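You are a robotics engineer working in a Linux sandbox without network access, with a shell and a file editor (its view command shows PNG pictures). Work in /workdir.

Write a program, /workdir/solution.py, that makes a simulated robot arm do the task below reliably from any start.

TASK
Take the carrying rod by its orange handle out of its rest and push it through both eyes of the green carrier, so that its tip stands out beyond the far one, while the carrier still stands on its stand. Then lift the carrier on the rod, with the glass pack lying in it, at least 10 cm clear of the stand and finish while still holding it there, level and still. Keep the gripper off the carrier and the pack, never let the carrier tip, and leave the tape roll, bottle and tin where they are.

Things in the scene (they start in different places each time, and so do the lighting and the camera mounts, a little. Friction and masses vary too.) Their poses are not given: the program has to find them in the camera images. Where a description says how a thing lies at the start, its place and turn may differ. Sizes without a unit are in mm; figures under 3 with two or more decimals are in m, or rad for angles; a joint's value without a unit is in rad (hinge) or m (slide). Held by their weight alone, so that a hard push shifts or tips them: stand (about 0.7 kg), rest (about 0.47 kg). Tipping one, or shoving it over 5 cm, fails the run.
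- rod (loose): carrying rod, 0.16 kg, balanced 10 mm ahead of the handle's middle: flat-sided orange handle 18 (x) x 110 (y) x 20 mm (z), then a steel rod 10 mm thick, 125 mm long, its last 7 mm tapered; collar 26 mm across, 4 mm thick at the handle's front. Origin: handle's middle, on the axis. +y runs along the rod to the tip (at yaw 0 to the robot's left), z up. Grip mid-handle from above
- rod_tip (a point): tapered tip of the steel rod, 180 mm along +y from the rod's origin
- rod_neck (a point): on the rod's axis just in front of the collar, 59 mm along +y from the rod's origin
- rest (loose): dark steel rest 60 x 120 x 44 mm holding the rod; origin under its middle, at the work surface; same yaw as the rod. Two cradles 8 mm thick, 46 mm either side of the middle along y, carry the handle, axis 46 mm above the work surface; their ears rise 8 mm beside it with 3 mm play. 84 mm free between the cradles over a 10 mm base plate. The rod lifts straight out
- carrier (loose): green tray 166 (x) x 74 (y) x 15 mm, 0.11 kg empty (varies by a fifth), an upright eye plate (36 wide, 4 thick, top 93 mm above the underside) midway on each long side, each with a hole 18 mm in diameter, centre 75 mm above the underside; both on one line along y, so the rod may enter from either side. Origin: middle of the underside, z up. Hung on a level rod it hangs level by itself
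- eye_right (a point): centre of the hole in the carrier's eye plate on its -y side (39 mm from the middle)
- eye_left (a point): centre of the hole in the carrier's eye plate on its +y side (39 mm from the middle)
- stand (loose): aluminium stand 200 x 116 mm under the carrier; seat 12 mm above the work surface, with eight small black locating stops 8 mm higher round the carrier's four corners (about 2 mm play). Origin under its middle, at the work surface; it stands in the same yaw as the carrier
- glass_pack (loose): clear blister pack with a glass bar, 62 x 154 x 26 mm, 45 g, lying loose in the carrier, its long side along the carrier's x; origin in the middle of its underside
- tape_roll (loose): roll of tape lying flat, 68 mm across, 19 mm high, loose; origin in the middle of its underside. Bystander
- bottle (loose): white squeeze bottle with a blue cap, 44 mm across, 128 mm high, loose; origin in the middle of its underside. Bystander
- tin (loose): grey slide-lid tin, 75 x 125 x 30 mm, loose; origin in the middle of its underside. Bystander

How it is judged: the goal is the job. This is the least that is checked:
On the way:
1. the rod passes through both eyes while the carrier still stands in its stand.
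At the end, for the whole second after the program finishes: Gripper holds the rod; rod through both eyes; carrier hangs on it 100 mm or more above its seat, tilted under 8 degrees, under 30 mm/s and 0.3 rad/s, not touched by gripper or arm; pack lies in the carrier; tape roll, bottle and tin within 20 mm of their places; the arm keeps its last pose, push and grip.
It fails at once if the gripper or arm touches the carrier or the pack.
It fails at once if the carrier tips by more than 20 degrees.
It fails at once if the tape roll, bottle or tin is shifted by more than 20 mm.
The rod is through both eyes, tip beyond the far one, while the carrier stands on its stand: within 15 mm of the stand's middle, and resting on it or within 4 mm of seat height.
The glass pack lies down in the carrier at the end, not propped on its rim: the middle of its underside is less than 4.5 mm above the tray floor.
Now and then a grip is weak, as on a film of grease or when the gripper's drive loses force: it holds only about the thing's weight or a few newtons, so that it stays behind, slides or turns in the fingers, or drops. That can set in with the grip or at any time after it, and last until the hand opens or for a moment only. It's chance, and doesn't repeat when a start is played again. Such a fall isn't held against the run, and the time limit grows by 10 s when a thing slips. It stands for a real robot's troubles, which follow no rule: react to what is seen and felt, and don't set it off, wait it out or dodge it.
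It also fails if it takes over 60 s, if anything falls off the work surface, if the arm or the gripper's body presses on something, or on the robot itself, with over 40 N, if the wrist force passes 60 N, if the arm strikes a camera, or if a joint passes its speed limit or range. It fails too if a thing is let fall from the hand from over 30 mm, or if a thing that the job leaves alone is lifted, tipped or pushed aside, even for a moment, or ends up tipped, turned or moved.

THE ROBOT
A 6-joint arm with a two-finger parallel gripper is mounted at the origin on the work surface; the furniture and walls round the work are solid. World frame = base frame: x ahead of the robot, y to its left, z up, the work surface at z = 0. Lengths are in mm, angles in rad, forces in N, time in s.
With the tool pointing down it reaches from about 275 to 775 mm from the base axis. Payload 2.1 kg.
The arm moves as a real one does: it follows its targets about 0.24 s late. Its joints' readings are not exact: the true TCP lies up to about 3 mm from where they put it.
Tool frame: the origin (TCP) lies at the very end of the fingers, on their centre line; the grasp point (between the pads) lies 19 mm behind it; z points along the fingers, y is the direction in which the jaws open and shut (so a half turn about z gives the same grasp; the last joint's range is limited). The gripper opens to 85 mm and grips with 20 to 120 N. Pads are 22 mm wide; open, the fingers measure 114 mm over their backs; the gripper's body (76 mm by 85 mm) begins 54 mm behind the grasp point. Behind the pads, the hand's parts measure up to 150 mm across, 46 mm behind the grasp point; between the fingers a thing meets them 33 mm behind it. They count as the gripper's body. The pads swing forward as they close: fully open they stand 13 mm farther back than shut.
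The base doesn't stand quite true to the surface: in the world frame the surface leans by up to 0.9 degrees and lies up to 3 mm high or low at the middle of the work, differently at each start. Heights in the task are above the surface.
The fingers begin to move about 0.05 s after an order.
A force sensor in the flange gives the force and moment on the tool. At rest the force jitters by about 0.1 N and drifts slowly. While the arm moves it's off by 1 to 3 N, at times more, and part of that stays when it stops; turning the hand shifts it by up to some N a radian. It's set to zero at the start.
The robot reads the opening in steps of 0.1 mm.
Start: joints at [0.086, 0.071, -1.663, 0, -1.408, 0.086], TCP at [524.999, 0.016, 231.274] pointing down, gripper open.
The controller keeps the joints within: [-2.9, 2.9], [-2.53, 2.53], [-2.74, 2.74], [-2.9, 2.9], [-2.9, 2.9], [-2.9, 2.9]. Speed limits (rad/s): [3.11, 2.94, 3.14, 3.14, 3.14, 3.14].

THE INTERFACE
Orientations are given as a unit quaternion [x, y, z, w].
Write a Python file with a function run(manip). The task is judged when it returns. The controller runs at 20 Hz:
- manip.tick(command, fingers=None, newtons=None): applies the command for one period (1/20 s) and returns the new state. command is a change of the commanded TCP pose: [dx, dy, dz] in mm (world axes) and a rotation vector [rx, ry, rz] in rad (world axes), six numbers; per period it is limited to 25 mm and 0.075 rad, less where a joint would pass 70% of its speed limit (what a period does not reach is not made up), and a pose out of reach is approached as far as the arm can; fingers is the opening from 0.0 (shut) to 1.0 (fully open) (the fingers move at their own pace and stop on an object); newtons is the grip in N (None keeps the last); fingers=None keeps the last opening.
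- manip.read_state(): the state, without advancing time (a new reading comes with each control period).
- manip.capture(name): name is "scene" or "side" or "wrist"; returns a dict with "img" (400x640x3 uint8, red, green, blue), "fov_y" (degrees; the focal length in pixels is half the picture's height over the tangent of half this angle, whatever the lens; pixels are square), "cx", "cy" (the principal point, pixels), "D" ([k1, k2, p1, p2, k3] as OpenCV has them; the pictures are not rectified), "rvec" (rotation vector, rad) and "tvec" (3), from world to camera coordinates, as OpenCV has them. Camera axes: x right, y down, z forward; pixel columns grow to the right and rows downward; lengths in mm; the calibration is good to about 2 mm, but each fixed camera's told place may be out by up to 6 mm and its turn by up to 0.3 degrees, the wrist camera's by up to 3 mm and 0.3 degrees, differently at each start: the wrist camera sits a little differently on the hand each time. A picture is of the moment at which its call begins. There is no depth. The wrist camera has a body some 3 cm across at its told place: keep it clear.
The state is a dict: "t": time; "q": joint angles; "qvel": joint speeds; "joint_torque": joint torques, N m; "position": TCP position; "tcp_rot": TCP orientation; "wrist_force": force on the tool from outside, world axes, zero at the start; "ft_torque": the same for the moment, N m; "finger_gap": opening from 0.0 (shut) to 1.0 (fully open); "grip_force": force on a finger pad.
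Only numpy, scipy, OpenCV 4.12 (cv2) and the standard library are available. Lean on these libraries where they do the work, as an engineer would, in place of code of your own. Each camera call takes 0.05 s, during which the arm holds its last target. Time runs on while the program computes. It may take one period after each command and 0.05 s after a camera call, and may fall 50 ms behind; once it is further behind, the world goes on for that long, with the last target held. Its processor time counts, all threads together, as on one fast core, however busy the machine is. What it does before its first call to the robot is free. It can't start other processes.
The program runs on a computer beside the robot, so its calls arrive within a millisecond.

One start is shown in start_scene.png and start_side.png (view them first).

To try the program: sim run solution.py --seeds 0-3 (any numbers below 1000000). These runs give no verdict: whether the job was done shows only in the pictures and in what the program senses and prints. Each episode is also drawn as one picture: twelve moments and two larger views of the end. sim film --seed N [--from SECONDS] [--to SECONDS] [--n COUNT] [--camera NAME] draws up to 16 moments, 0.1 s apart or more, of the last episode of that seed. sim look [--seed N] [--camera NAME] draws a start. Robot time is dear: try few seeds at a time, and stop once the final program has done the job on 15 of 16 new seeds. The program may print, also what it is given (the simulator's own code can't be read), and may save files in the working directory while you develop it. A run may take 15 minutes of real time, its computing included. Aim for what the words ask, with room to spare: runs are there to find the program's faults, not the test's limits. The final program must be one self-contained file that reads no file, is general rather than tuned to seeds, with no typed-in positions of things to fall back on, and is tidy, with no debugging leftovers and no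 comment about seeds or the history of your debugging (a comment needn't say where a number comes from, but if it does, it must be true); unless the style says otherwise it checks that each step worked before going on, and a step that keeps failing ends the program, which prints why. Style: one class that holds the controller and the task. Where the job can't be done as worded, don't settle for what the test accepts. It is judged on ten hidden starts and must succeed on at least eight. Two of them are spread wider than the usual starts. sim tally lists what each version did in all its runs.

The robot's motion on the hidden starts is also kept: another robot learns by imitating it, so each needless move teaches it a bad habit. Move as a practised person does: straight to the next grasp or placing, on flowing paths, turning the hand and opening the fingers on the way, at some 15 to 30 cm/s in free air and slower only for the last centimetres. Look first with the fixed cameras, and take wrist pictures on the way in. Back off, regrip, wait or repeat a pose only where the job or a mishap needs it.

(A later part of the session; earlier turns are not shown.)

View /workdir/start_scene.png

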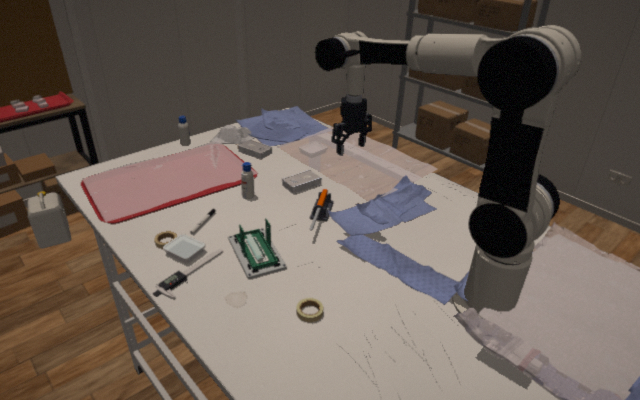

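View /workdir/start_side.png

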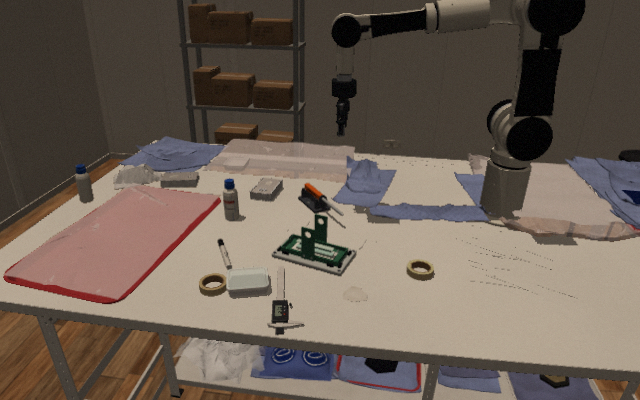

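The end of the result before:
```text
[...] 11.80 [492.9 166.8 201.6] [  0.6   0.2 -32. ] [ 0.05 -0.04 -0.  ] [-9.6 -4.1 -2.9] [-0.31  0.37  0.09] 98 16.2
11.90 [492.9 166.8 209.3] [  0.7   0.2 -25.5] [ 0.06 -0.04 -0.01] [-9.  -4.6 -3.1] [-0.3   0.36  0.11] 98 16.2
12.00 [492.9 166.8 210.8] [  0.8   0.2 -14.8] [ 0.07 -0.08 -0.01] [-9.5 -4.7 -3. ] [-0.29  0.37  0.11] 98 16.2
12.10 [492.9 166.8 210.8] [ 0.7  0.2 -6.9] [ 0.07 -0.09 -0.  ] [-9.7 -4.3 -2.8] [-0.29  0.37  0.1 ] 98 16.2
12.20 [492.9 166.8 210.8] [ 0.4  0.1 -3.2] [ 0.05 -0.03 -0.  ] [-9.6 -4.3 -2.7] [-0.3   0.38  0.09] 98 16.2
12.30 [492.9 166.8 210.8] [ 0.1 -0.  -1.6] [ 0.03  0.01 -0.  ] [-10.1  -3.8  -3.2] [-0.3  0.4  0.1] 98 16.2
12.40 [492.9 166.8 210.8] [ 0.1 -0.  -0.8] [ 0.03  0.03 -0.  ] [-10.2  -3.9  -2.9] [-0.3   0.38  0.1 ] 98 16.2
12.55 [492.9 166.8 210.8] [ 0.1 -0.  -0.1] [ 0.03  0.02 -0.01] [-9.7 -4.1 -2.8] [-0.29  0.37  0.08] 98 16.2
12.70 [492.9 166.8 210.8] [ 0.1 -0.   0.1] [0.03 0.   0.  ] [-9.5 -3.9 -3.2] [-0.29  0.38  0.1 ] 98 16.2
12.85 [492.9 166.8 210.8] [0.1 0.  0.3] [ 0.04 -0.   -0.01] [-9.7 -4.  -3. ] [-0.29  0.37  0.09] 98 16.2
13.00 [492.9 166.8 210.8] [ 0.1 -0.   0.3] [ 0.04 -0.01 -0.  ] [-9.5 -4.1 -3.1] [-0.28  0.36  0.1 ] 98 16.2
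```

```bash
cd /workdir; python3 - <<'E'
s=open('dev/task.py').read()
s=s.replace("""        return SimpleNamespace(name=name, image=cv2""","""        view = SimpleNamespace(name=name, image=cv2""")
s=s.replace("""shot["cy"]]))
""","""shot["cy"]]))
        if name == "wrist":
            view.size[1] = project(view, apply(self.mount, [(12, 0, 0)]))[0, 1]
        return view
""")
s=s.replace("(1, 5, 5, .1, .01, .01)","(.02, 3, 1.5, .05, .0003, .0003)")
open('dev/task.py','w').write(s)
E
cat dev/vision.py dev/task.py > dev/try2.py
cat > dev/replay.py <<'E'
import pickle,numpy as np
class Replay:
    def __init__(s,n): s.L=pickle.load(open(f'/workdir/data/run{n}.pkl','rb')); s.i=0; s.st=s.L[0][1]
    def read_state(s): return s.st
    def tick(s,*a):
        if s.i+1<len(s.L) and s.L[s.i+1][0]!='cap': s.i+=1; s.st=s.L[s.i][-1]
        return s.st
    def capture(s,n):
        while True:
            s.i+=1; l=s.L[s.i]
            if l[0]!='cap': s.st=l[-1]
            elif l[1]==n: return l[2]
E
cat > dev/t3.py <<'E'
import sys; sys.path.insert(0,'dev')
import try2 as m, numpy as np, cv2
from replay import Replay
from t1 import draw
np.set_printoptions(suppress=True,linewidth=200)
rows=[]
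for n in (0,1):
    T=m.Task(Replay(n)); T.run(); P=T.poses
    f=lambda T:np.round(np.r_[T[:3,3],np.degrees(m.rotvec_of(T))],2)
    for k in P: print(k,f(P[k]))
    for s in T.seen:
        X=P[s.view.name]@s.view.T@P[s.thing]; p,nn,u=s.matches
        if len(p)<15: continue
        e=((u-m.project(s.view,m.apply(X,p)))*nn).sum(1); g=abs(e)<1.5
        def q(k):
            k=k&g
            return np.linalg.lstsq(np.c_[nn,np.ones(len(e))][k],e[k],rcond=.1)[0].round(2) if k.sum()>8 else ''
        print(s.view.name,s.thing,len(p),round(s.share,2),np.median(abs(e)).round(2),q(g), *((q(p[:,1]<54),q(p[:,1]>60),np.median(e[p[:,1]<-54]).round(2),np.median(e[p[:,1]>179]).round(2)) if s.thing!='carrier' else (q(p[:,2]<16),q(p[:,2]>16))))
    r=[s for s in T.seen if s.thing=='rod']; c=[s for s in T.seen if s.thing=='carrier']
    rows.append(np.hstack([draw(s.view,P['wrist']@s.view.T@P[s.thing],m.rod_edges if s.thing=='rod' else m.carrier_edges,660) for s in (r[5],r[-1],c[5])]))
cv2.imwrite('pics/z.png',np.vstack(rows))
E
python3 -W ignore dev/t3.py
```

View /workdir/pics/z.png

```text
dir [297.  11.]
lean 0.3
held-rod [ 0.581 -0.051 -0.099 -0.     0.     0.001]
gripped rod [-0.   -2.49 -0.81  0.18 -0.    0.  ] 1.0 [-12.7  -9.4   9.7] [-0.304  0.665  0.053] 98.2 16.3
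before rod [ 0.   -2.69 -1.69  0.56 -0.   -0.  ] 1.0 [-9.4 -4.2 -1.6] [-0.158  0.316  0.091] 97.6 16.2
mid rod [ 0.   -2.91 -0.78 -0.25  0.   -0.  ] 1.0 [-9.3 -3.9 -1.5] [-0.165  0.329  0.101] 97.6 16.2
    carrier [ 0.77 -1.75 -3.3  -1.25  0.9  -0.03] 0.64 eyes in rod [[1.0, 110.7, -3.0], [1.0, 188.6, -4.7]]
in rod [ 0.   -2.32 -1.22  0.35  0.    0.  ] 1.0 [-9.9 -4.6 -1.6] [-0.174  0.336  0.091] 97.6 16.2
    carrier [ 0.52 -2.1  -2.86 -0.16  0.17 -0.14] 0.94 eyes in rod [[-0.3, 70.8, -3.2], [-0.1, 148.8, -3.4]]
loaded rod [-0.   -3.16 -1.51  0.68  0.    0.  ] 1.0 [-9.9 -4.2 -2.9] [-0.29   0.371  0.085] 97.6 16.2
    carrier [ 0.47 -2.61 -1.16 -0.68  0.22 -0.1 ] 0.98 eyes in rod [[-0.2, 70.8, -4.4], [-0.0, 148.8, -5.4]]
top rod [ 0.   -2.72 -0.65 -0.38  0.   -0.  ] 1.0 [-10.1  -4.1  -2.9] [-0.296  0.377  0.09 ] 97.6 16.2
    carrier [ 0.11 -2.78 -1.41 -0.71  0.38 -0.07] 0.96 eyes in rod [[-0.2, 70.8, -4.4], [-0.1, 148.8, -5.4]]
top rod [ 0.   -2.33 -1.31  0.26  0.    0.  ] 1.0 [-9.3 -4.  -2.9] [-0.28   0.382  0.098] 97.6 16.2
    carrier [ 0.07 -2.75 -0.89 -0.71  0.42 -0.07] 0.96 eyes in rod [[-0.2, 70.8, -4.4], [-0.1, 148.8, -5.4]]
top rod [ 0.   -2.56 -0.8  -0.24  0.   -0.  ] 1.0 [-9.8 -4.1 -2.9] [-0.284  0.362  0.088] 97.6 16.2
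    carrier [ 0.62 -2.82 -0.7  -0.76  0.07 -0.06] 0.98 eyes in rod [[-0.1, 70.8, -4.4], [-0.1, 148.8, -5.4]]
top rod [ 0.   -2.59 -0.7  -0.3   0.   -0.  ] 1.0 [-9.5 -3.8 -2.9] [-0.292  0.369  0.092] 97.6 16.2
    carrier [ 0.73 -2.74 -0.56 -0.72 -0.01 -0.04] 0.97 eyes in rod [[-0.1, 70.8, -4.4], [-0.1, 148.8, -5.4]]
top rod [ 0.   -2.5  -0.98 -0.04  0.   -0.  ] 1.0 [-9.6 -4.1 -3. ] [-0.29   0.369  0.082] 97.6 16.2
    carrier [ 0.4  -2.67 -0.55 -0.68  0.23 -0.06] 0.96 eyes in rod [[-0.2, 70.8, -4.5], [-0.1, 148.8, -5.4]]
top rod [ 0.   -2.69 -0.75 -0.24  0.   -0.  ] 1.0 [-9.4 -3.9 -2.9] [-0.275  0.367  0.098] 97.6 16.2
    carrier [ 0.33 -2.71 -0.55 -0.7   0.32 -0.07] 0.97 eyes in rod [[-0.2, 70.8, -4.5], [-0.1, 148.8, -5.4]]
world [0. 0. 0. 0. 0. 0.]
scene [ 2.59  1.01  0.98 -0.07  0.13 -0.06]
side [-0.63  3.6   1.21 -0.18 -0.01  0.01]
wrist [ 1.61  2.02 -0.9  -0.08 -0.11  0.13]
rod [658.3    4.12  45.1    0.94   0.14  15.09]
carrier [527.11 268.34  15.81   0.63   0.47 -19.39]
held [658.87   4.22  45.     0.94   0.16  15.16]
scene rod 31 1.0 0.12 [-0.04 -0.03 -0.12] [-0.04 -0.03 -0.12]  -0.21 nan
scene carrier 105 0.84 0.19 [ 0.17 -0.08 -0.02] [ 0.41 -0.1  -0.07] [0.11 0.29 0.05]
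side rod 20 1.0 0.31 [ 0.12 -0.34 -0.41] [ 0.12 -0.34 -0.41]  nan nan
side carrier 147 0.97 0.22 [-0.05  0.06 -0.16] [-0.13  0.06 -0.29] [-0.01  0.16 -0.04]
wrist rod 213 1.0 0.29 [ 0.09 -0.08 -0.26] [-0.15  0.11 -0.37] [-0.35 -0.04 -0.16] -0.45 -0.16
wrist carrier 168 0.85 0.28 [ 0.17 -0.22 -0.26] [ 0.18 -0.57 -0.42] [ 0.16 -0.14 -0.22]
wrist rod 233 1.0 0.4 [ 0.03 -0.06 -0.29] [-0.27  0.11 -0.31] [-0.79 -0.04 -0.23] -0.5 0.23
wrist carrier 192 0.85 0.32 [ 0.1  -0.16 -0.26] [ 0.12 -0.36 -0.35] [ 0.04 -0.05 -0.2 ]
wrist rod 233 1.0 0.5 [-0.02 -0.03 -0.39] [-0.13  0.05 -0.45] [-0.51 -0.14 -0.32] -0.45 0.12
wrist carrier 247 0.88 0.31 [-0.12 -0.01 -0.27] [ 0.08 -0.07 -0.32] [-0.39  0.06 -0.25]
wrist rod 233 1.0 0.54 [ 0.01 -0.01 -0.45] [ 0.02  0.03 -0.56] [-0.29 -0.15 -0.35] -0.56 -0.31
wrist carrier 244 0.85 0.23 [-0.17  0.01 -0.21] [ 0.05  0.05 -0.21] [-0.41  0.   -0.24]
wrist rod 235 1.0 0.49 [ 0.14  0.16 -0.44] [ 0.11  0.14 -0.57] [-0.24 -0.11 -0.34] -0.19 -0.31
wrist carrier 121 0.72 0.32 [-0.06  0.04 -0.18] [ 0.04  0.13 -0.23] [-0.51  0.02 -0.16]
wrist rod 219 1.0 0.47 [ 0.17  0.43 -0.3 ] [-0.14  0.12 -0.34] [-0.45 -0.33 -0.34] nan 0.2
wrist carrier 37 0.56 0.3 [ 0.25 -0.14  0.17] [-0.02  0.53 -0.44] 
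wrist rod 173 1.0 0.46 [-0.24 -0.09 -0.23] [-0.26  0.12 -0.3 ] [-0.09  0.04 -0.36] nan nan
wrist rod 146 1.0 0.44 [-0.04  0.13 -0.29] [-0.24  0.05 -0.23] [ 0.05 -0.01 -0.44] nan nan
wrist rod 106 1.0 0.43 [ 0.09  0.02 -0.35] [-0.13  0.   -0.21] [ 0.26 -0.01 -0.48] nan nan
wrist rod 71 0.93 0.18 [ 0.01  0.56 -0.02] [ 0.07 -0.   -0.26] [-0.03  0.    0.17] nan nan
wrist rod 59 0.9 0.33 [0.3  0.01 0.  ] [ 0.29  0.01 -0.19] [0.24 0.01 0.15] nan nan
wrist held 58 0.89 0.25 [-0.06 -0.2   0.04] [-0.09 -0.01 -0.19] [-0.1  -0.    0.15] nan nan
dir [221.  90.]
lean 0.48
held-rod [ 0.184 -0.218 -0.154 -0.     0.    -0.   ]
gripped rod [ 0.   -0.58 -1.44  0.67 -0.   -0.  ] 1.0 [0.2 9.3 7.9] [0.113 0.232 0.009] 97.4 16.3
before rod [ 0.   -0.23 -1.31  0.05 -0.    0.  ] 1.0 [-0.4  9.7 -1.7] [ 0.037 -0.016  0.004] 97.5 16.3
mid rod [ 0.   -0.21 -1.28  0.07 -0.    0.  ] 1.0 [ 0.3  9.8 -1.5] [ 0.052 -0.017 -0.018] 97.5 16.3
    carrier [-0.46 -0.33  0.62  3.14  0.33 -0.12] 0.64 eyes in rod [[-0.5, 107.9, -1.9], [-0.3, 185.8, 2.4]]
in rod [ 0.   -0.2  -1.29  0.2   0.    0.  ] 1.0 [-0.1  9.8 -1.4] [ 0.029 -0.016 -0.015] 97.5 16.3
    carrier [-0.73 -0.84 -1.42 -0.37 -0.08 -0.11] 0.86 eyes in rod [[-1.3, 73.9, -1.5], [-1.1, 151.9, -2.0]]
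loaded rod [ 0.   -0.19 -1.28  0.18  0.   -0.  ] 1.0 [ 0.3 10.3 -3.5] [-0.128 -0.07  -0.035] 97.6 16.3
    carrier [ 0.18 -0.96 -1.43 -0.56 -0.56 -0.05] 0.85 eyes in rod [[-0.9, 73.7, -4.7], [-0.8, 151.7, -5.5]]
top rod [ 0.   -0.23 -1.45  0.42  0.   -0.  ] 1.0 [ 0.  10.3 -3.1] [-0.114 -0.082  0.012] 97.6 16.3
    carrier [-0.77 -1.03 -1.43 -0.57  0.02 -0.07] 0.86 eyes in rod [[-0.9, 73.7, -4.7], [-0.8, 151.7, -5.5]]
top rod [ 0.   -0.26 -1.52  0.51  0.    0.  ] 1.0 [-0.2  9.9 -3.1] [-0.122 -0.072 -0.002] 97.6 16.3
    carrier [ 0.36 -1.   -1.03 -0.56 -0.69 -0.08] 0.85 eyes in rod [[-0.8, 73.7, -4.7], [-0.7, 151.7, -5.5]]
top rod [ 0.   -0.27 -1.62  0.65  0.    0.  ] 1.0 [ 0.1 10.  -3.2] [-0.116 -0.073 -0.006] 97.6 16.3
    carrier [ 1.28 -1.01 -0.87 -0.57 -1.32 -0.06] 0.85 eyes in rod [[-0.7, 73.7, -4.7], [-0.6, 151.7, -5.5]]
top rod [ 0.   -0.29 -1.66  0.69  0.    0.  ] 1.0 [ 0.  10.  -2.6] [-0.113 -0.073 -0.003] 97.6 16.3
    carrier [ 0.35 -1.   -0.77 -0.56 -0.67 -0.08] 0.85 eyes in rod [[-0.8, 73.7, -4.7], [-0.7, 151.7, -5.4]]
top rod [ 0.   -0.27 -1.68  0.63  0.    0.  ] 1.0 [-0.4 10.1 -2.9] [-0.113 -0.074 -0.002] 97.6 16.3
    carrier [-0.39 -1.05 -0.75 -0.57 -0.18 -0.07] 0.86 eyes in rod [[-0.9, 73.7, -4.7], [-0.8, 151.7, -5.4]]
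top rod [ 0.   -0.28 -1.7   0.67  0.    0.  ] 1.0 [-0.3 10.  -3.1] [-0.125 -0.075 -0.024] 97.6 16.3
    carrier [ 0.51 -1.03 -0.77 -0.56 -0.76 -0.07] 0.85 eyes in rod [[-0.8, 73.7, -4.7], [-0.7, 151.7, -5.5]]
world [0. 0. 0. 0. 0. 0.]
scene [-0.85  1.39  0.87 -0.03 -0.12 -0.03]
side [ 0.43  0.34  0.26  0.03 -0.01  0.07]
wrist [-1.54  2.3   1.19  0.01 -0.12  0.06]
rod [499.18 -13.35  45.88   0.32   1.29  -2.31]
carrier [549.68 325.82  12.34   0.33   1.13  17.95]
held [499.35 -13.57  45.72   0.31   1.32  -2.34]
scene rod 39 1.0 0.51 [-0.29 -0.08 -0.42] [-0.29 -0.08 -0.42]  -0.62 nan
scene carrier 135 0.87 0.21 [ 0.12  0.03 -0.14] [-0.04  0.   -0.14] [ 0.19  0.12 -0.13]
side rod 20 1.0 0.21 [-0.03 -0.39 -0.22] [-0.03 -0.39 -0.22]  nan nan
side carrier 147 0.97 0.19 [ 0.04  0.09 -0.07] [-0.06  0.11 -0.08] [ 0.09  0.05 -0.08]
wrist rod 224 0.95 0.41 [-0.05  0.18 -0.19] [-0.08  0.23 -0.38] [-0.23  0.14  0.01] -0.53 0.12
wrist carrier 75 0.9 0.21 [-0.02  0.06 -0.02] [ 0.2   0.28 -0.2 ] [ 0.   -0.09  0.16]
wrist rod 224 0.95 0.38 [-0.15  0.2  -0.19] [-0.14  0.17 -0.37] [-0.12  0.21  0.05] -0.61 0.06
wrist carrier 133 0.94 0.26 [ 0.11  0.07 -0.13] [ 0.36  0.31 -0.2 ] [-0.29 -0.08 -0.13]
wrist rod 196 0.99 0.27 [0.1  0.14 0.01] [-0.04  0.1  -0.23] [0.16 0.08 0.24] nan 0.13
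wrist carrier 172 0.93 0.24 [-0.04  0.08 -0.15] [ 0.2   0.83 -0.3 ] [-0.33 -0.11 -0.22]
wrist rod 169 1.0 0.17 [ 0.1  -0.02  0.07] [ 0.04 -0.05 -0.21] [ 0.09 -0.08  0.25] nan 0.19
wrist carrier 85 0.94 0.29 [ 0.25  0.19 -0.23] [ 0.16  0.64 -0.33] [-0.48 -0.29 -0.28]
wrist rod 163 1.0 0.19 [ 0.12 -0.08  0.02] [ 0.2  -0.16 -0.19] [-0.04 -0.23  0.15] nan 0.23
wrist carrier 30 0.94 0.17 [ 0.07  0.41 -0.22] [ 0.07  0.41 -0.22] 
wrist rod 171 1.0 0.32 [ 0.08 -0.1   0.13] [ 0.28 -0.13 -0.06] [ 0.02 -0.    0.33] nan 0.35
wrist rod 156 1.0 0.25 [-0.03 -0.59  0.08] [ 0.19 -0.05 -0.05] [ 0.07 -0.02  0.18] nan nan
wrist rod 130 1.0 0.25 [-0.12 -0.32 -0.06] [-0.18  0.01 -0.02] [-0.1   0.01  0.12] nan nan
wrist rod 117 1.0 0.42 [-0.03 -0.16 -0.26] [-0.03  1.84 -0.4 ] [-0.1   0.    0.19] nan nan
wrist rod 110 1.0 0.43 [-0.01  0.19 -0.28] [-0.22 -0.01 -0.09] [0.06 0.   0.07] nan nan
wrist held 110 1.0 0.28 [ 0.02 -0.08 -0.19] [-0.14  1.68 -0.16] [0.01 0.   0.09] nan nan
```

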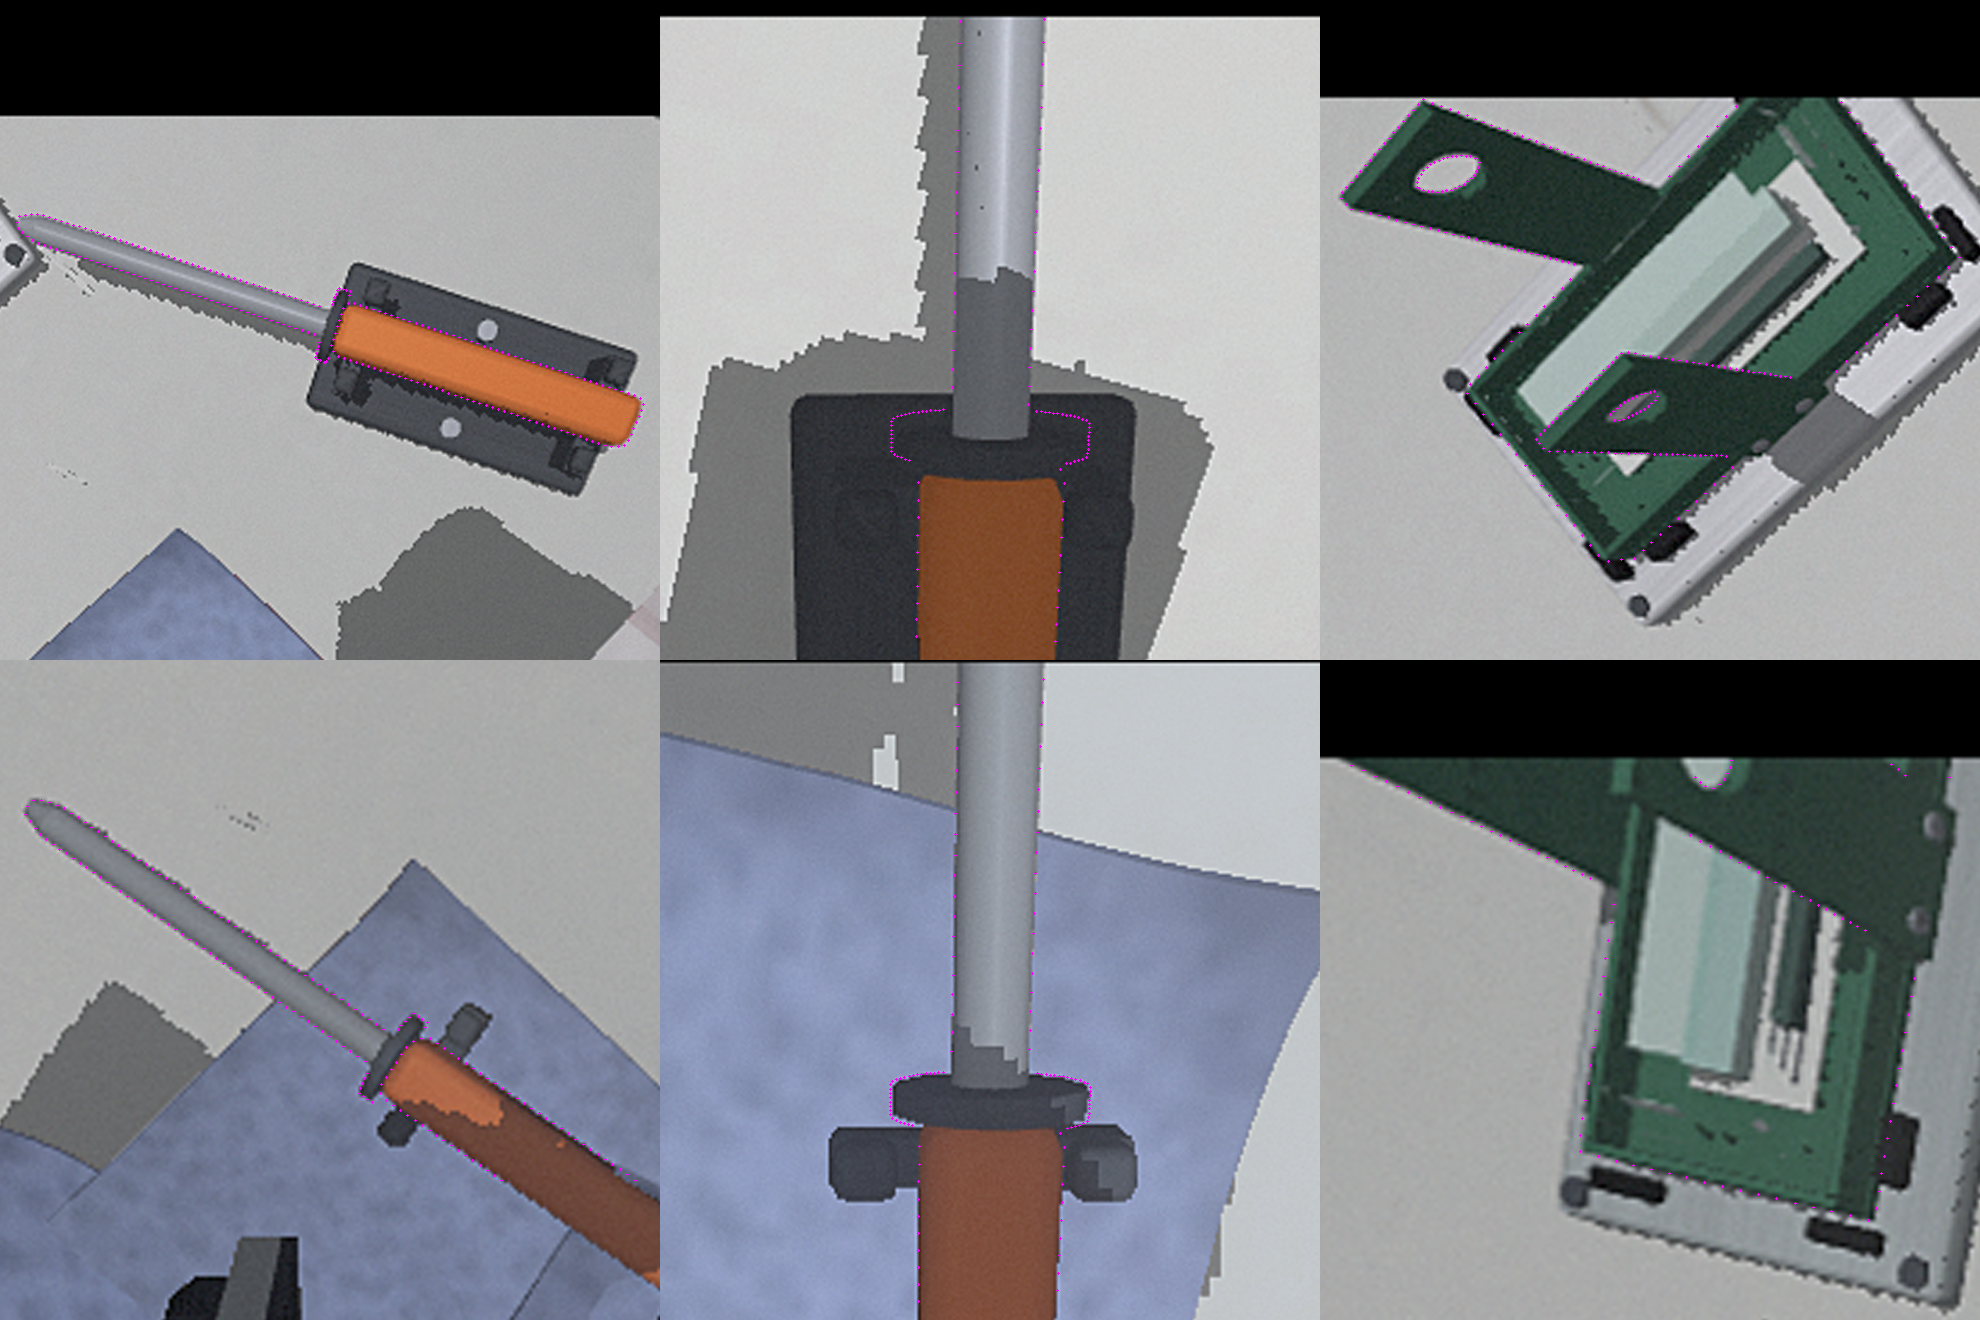

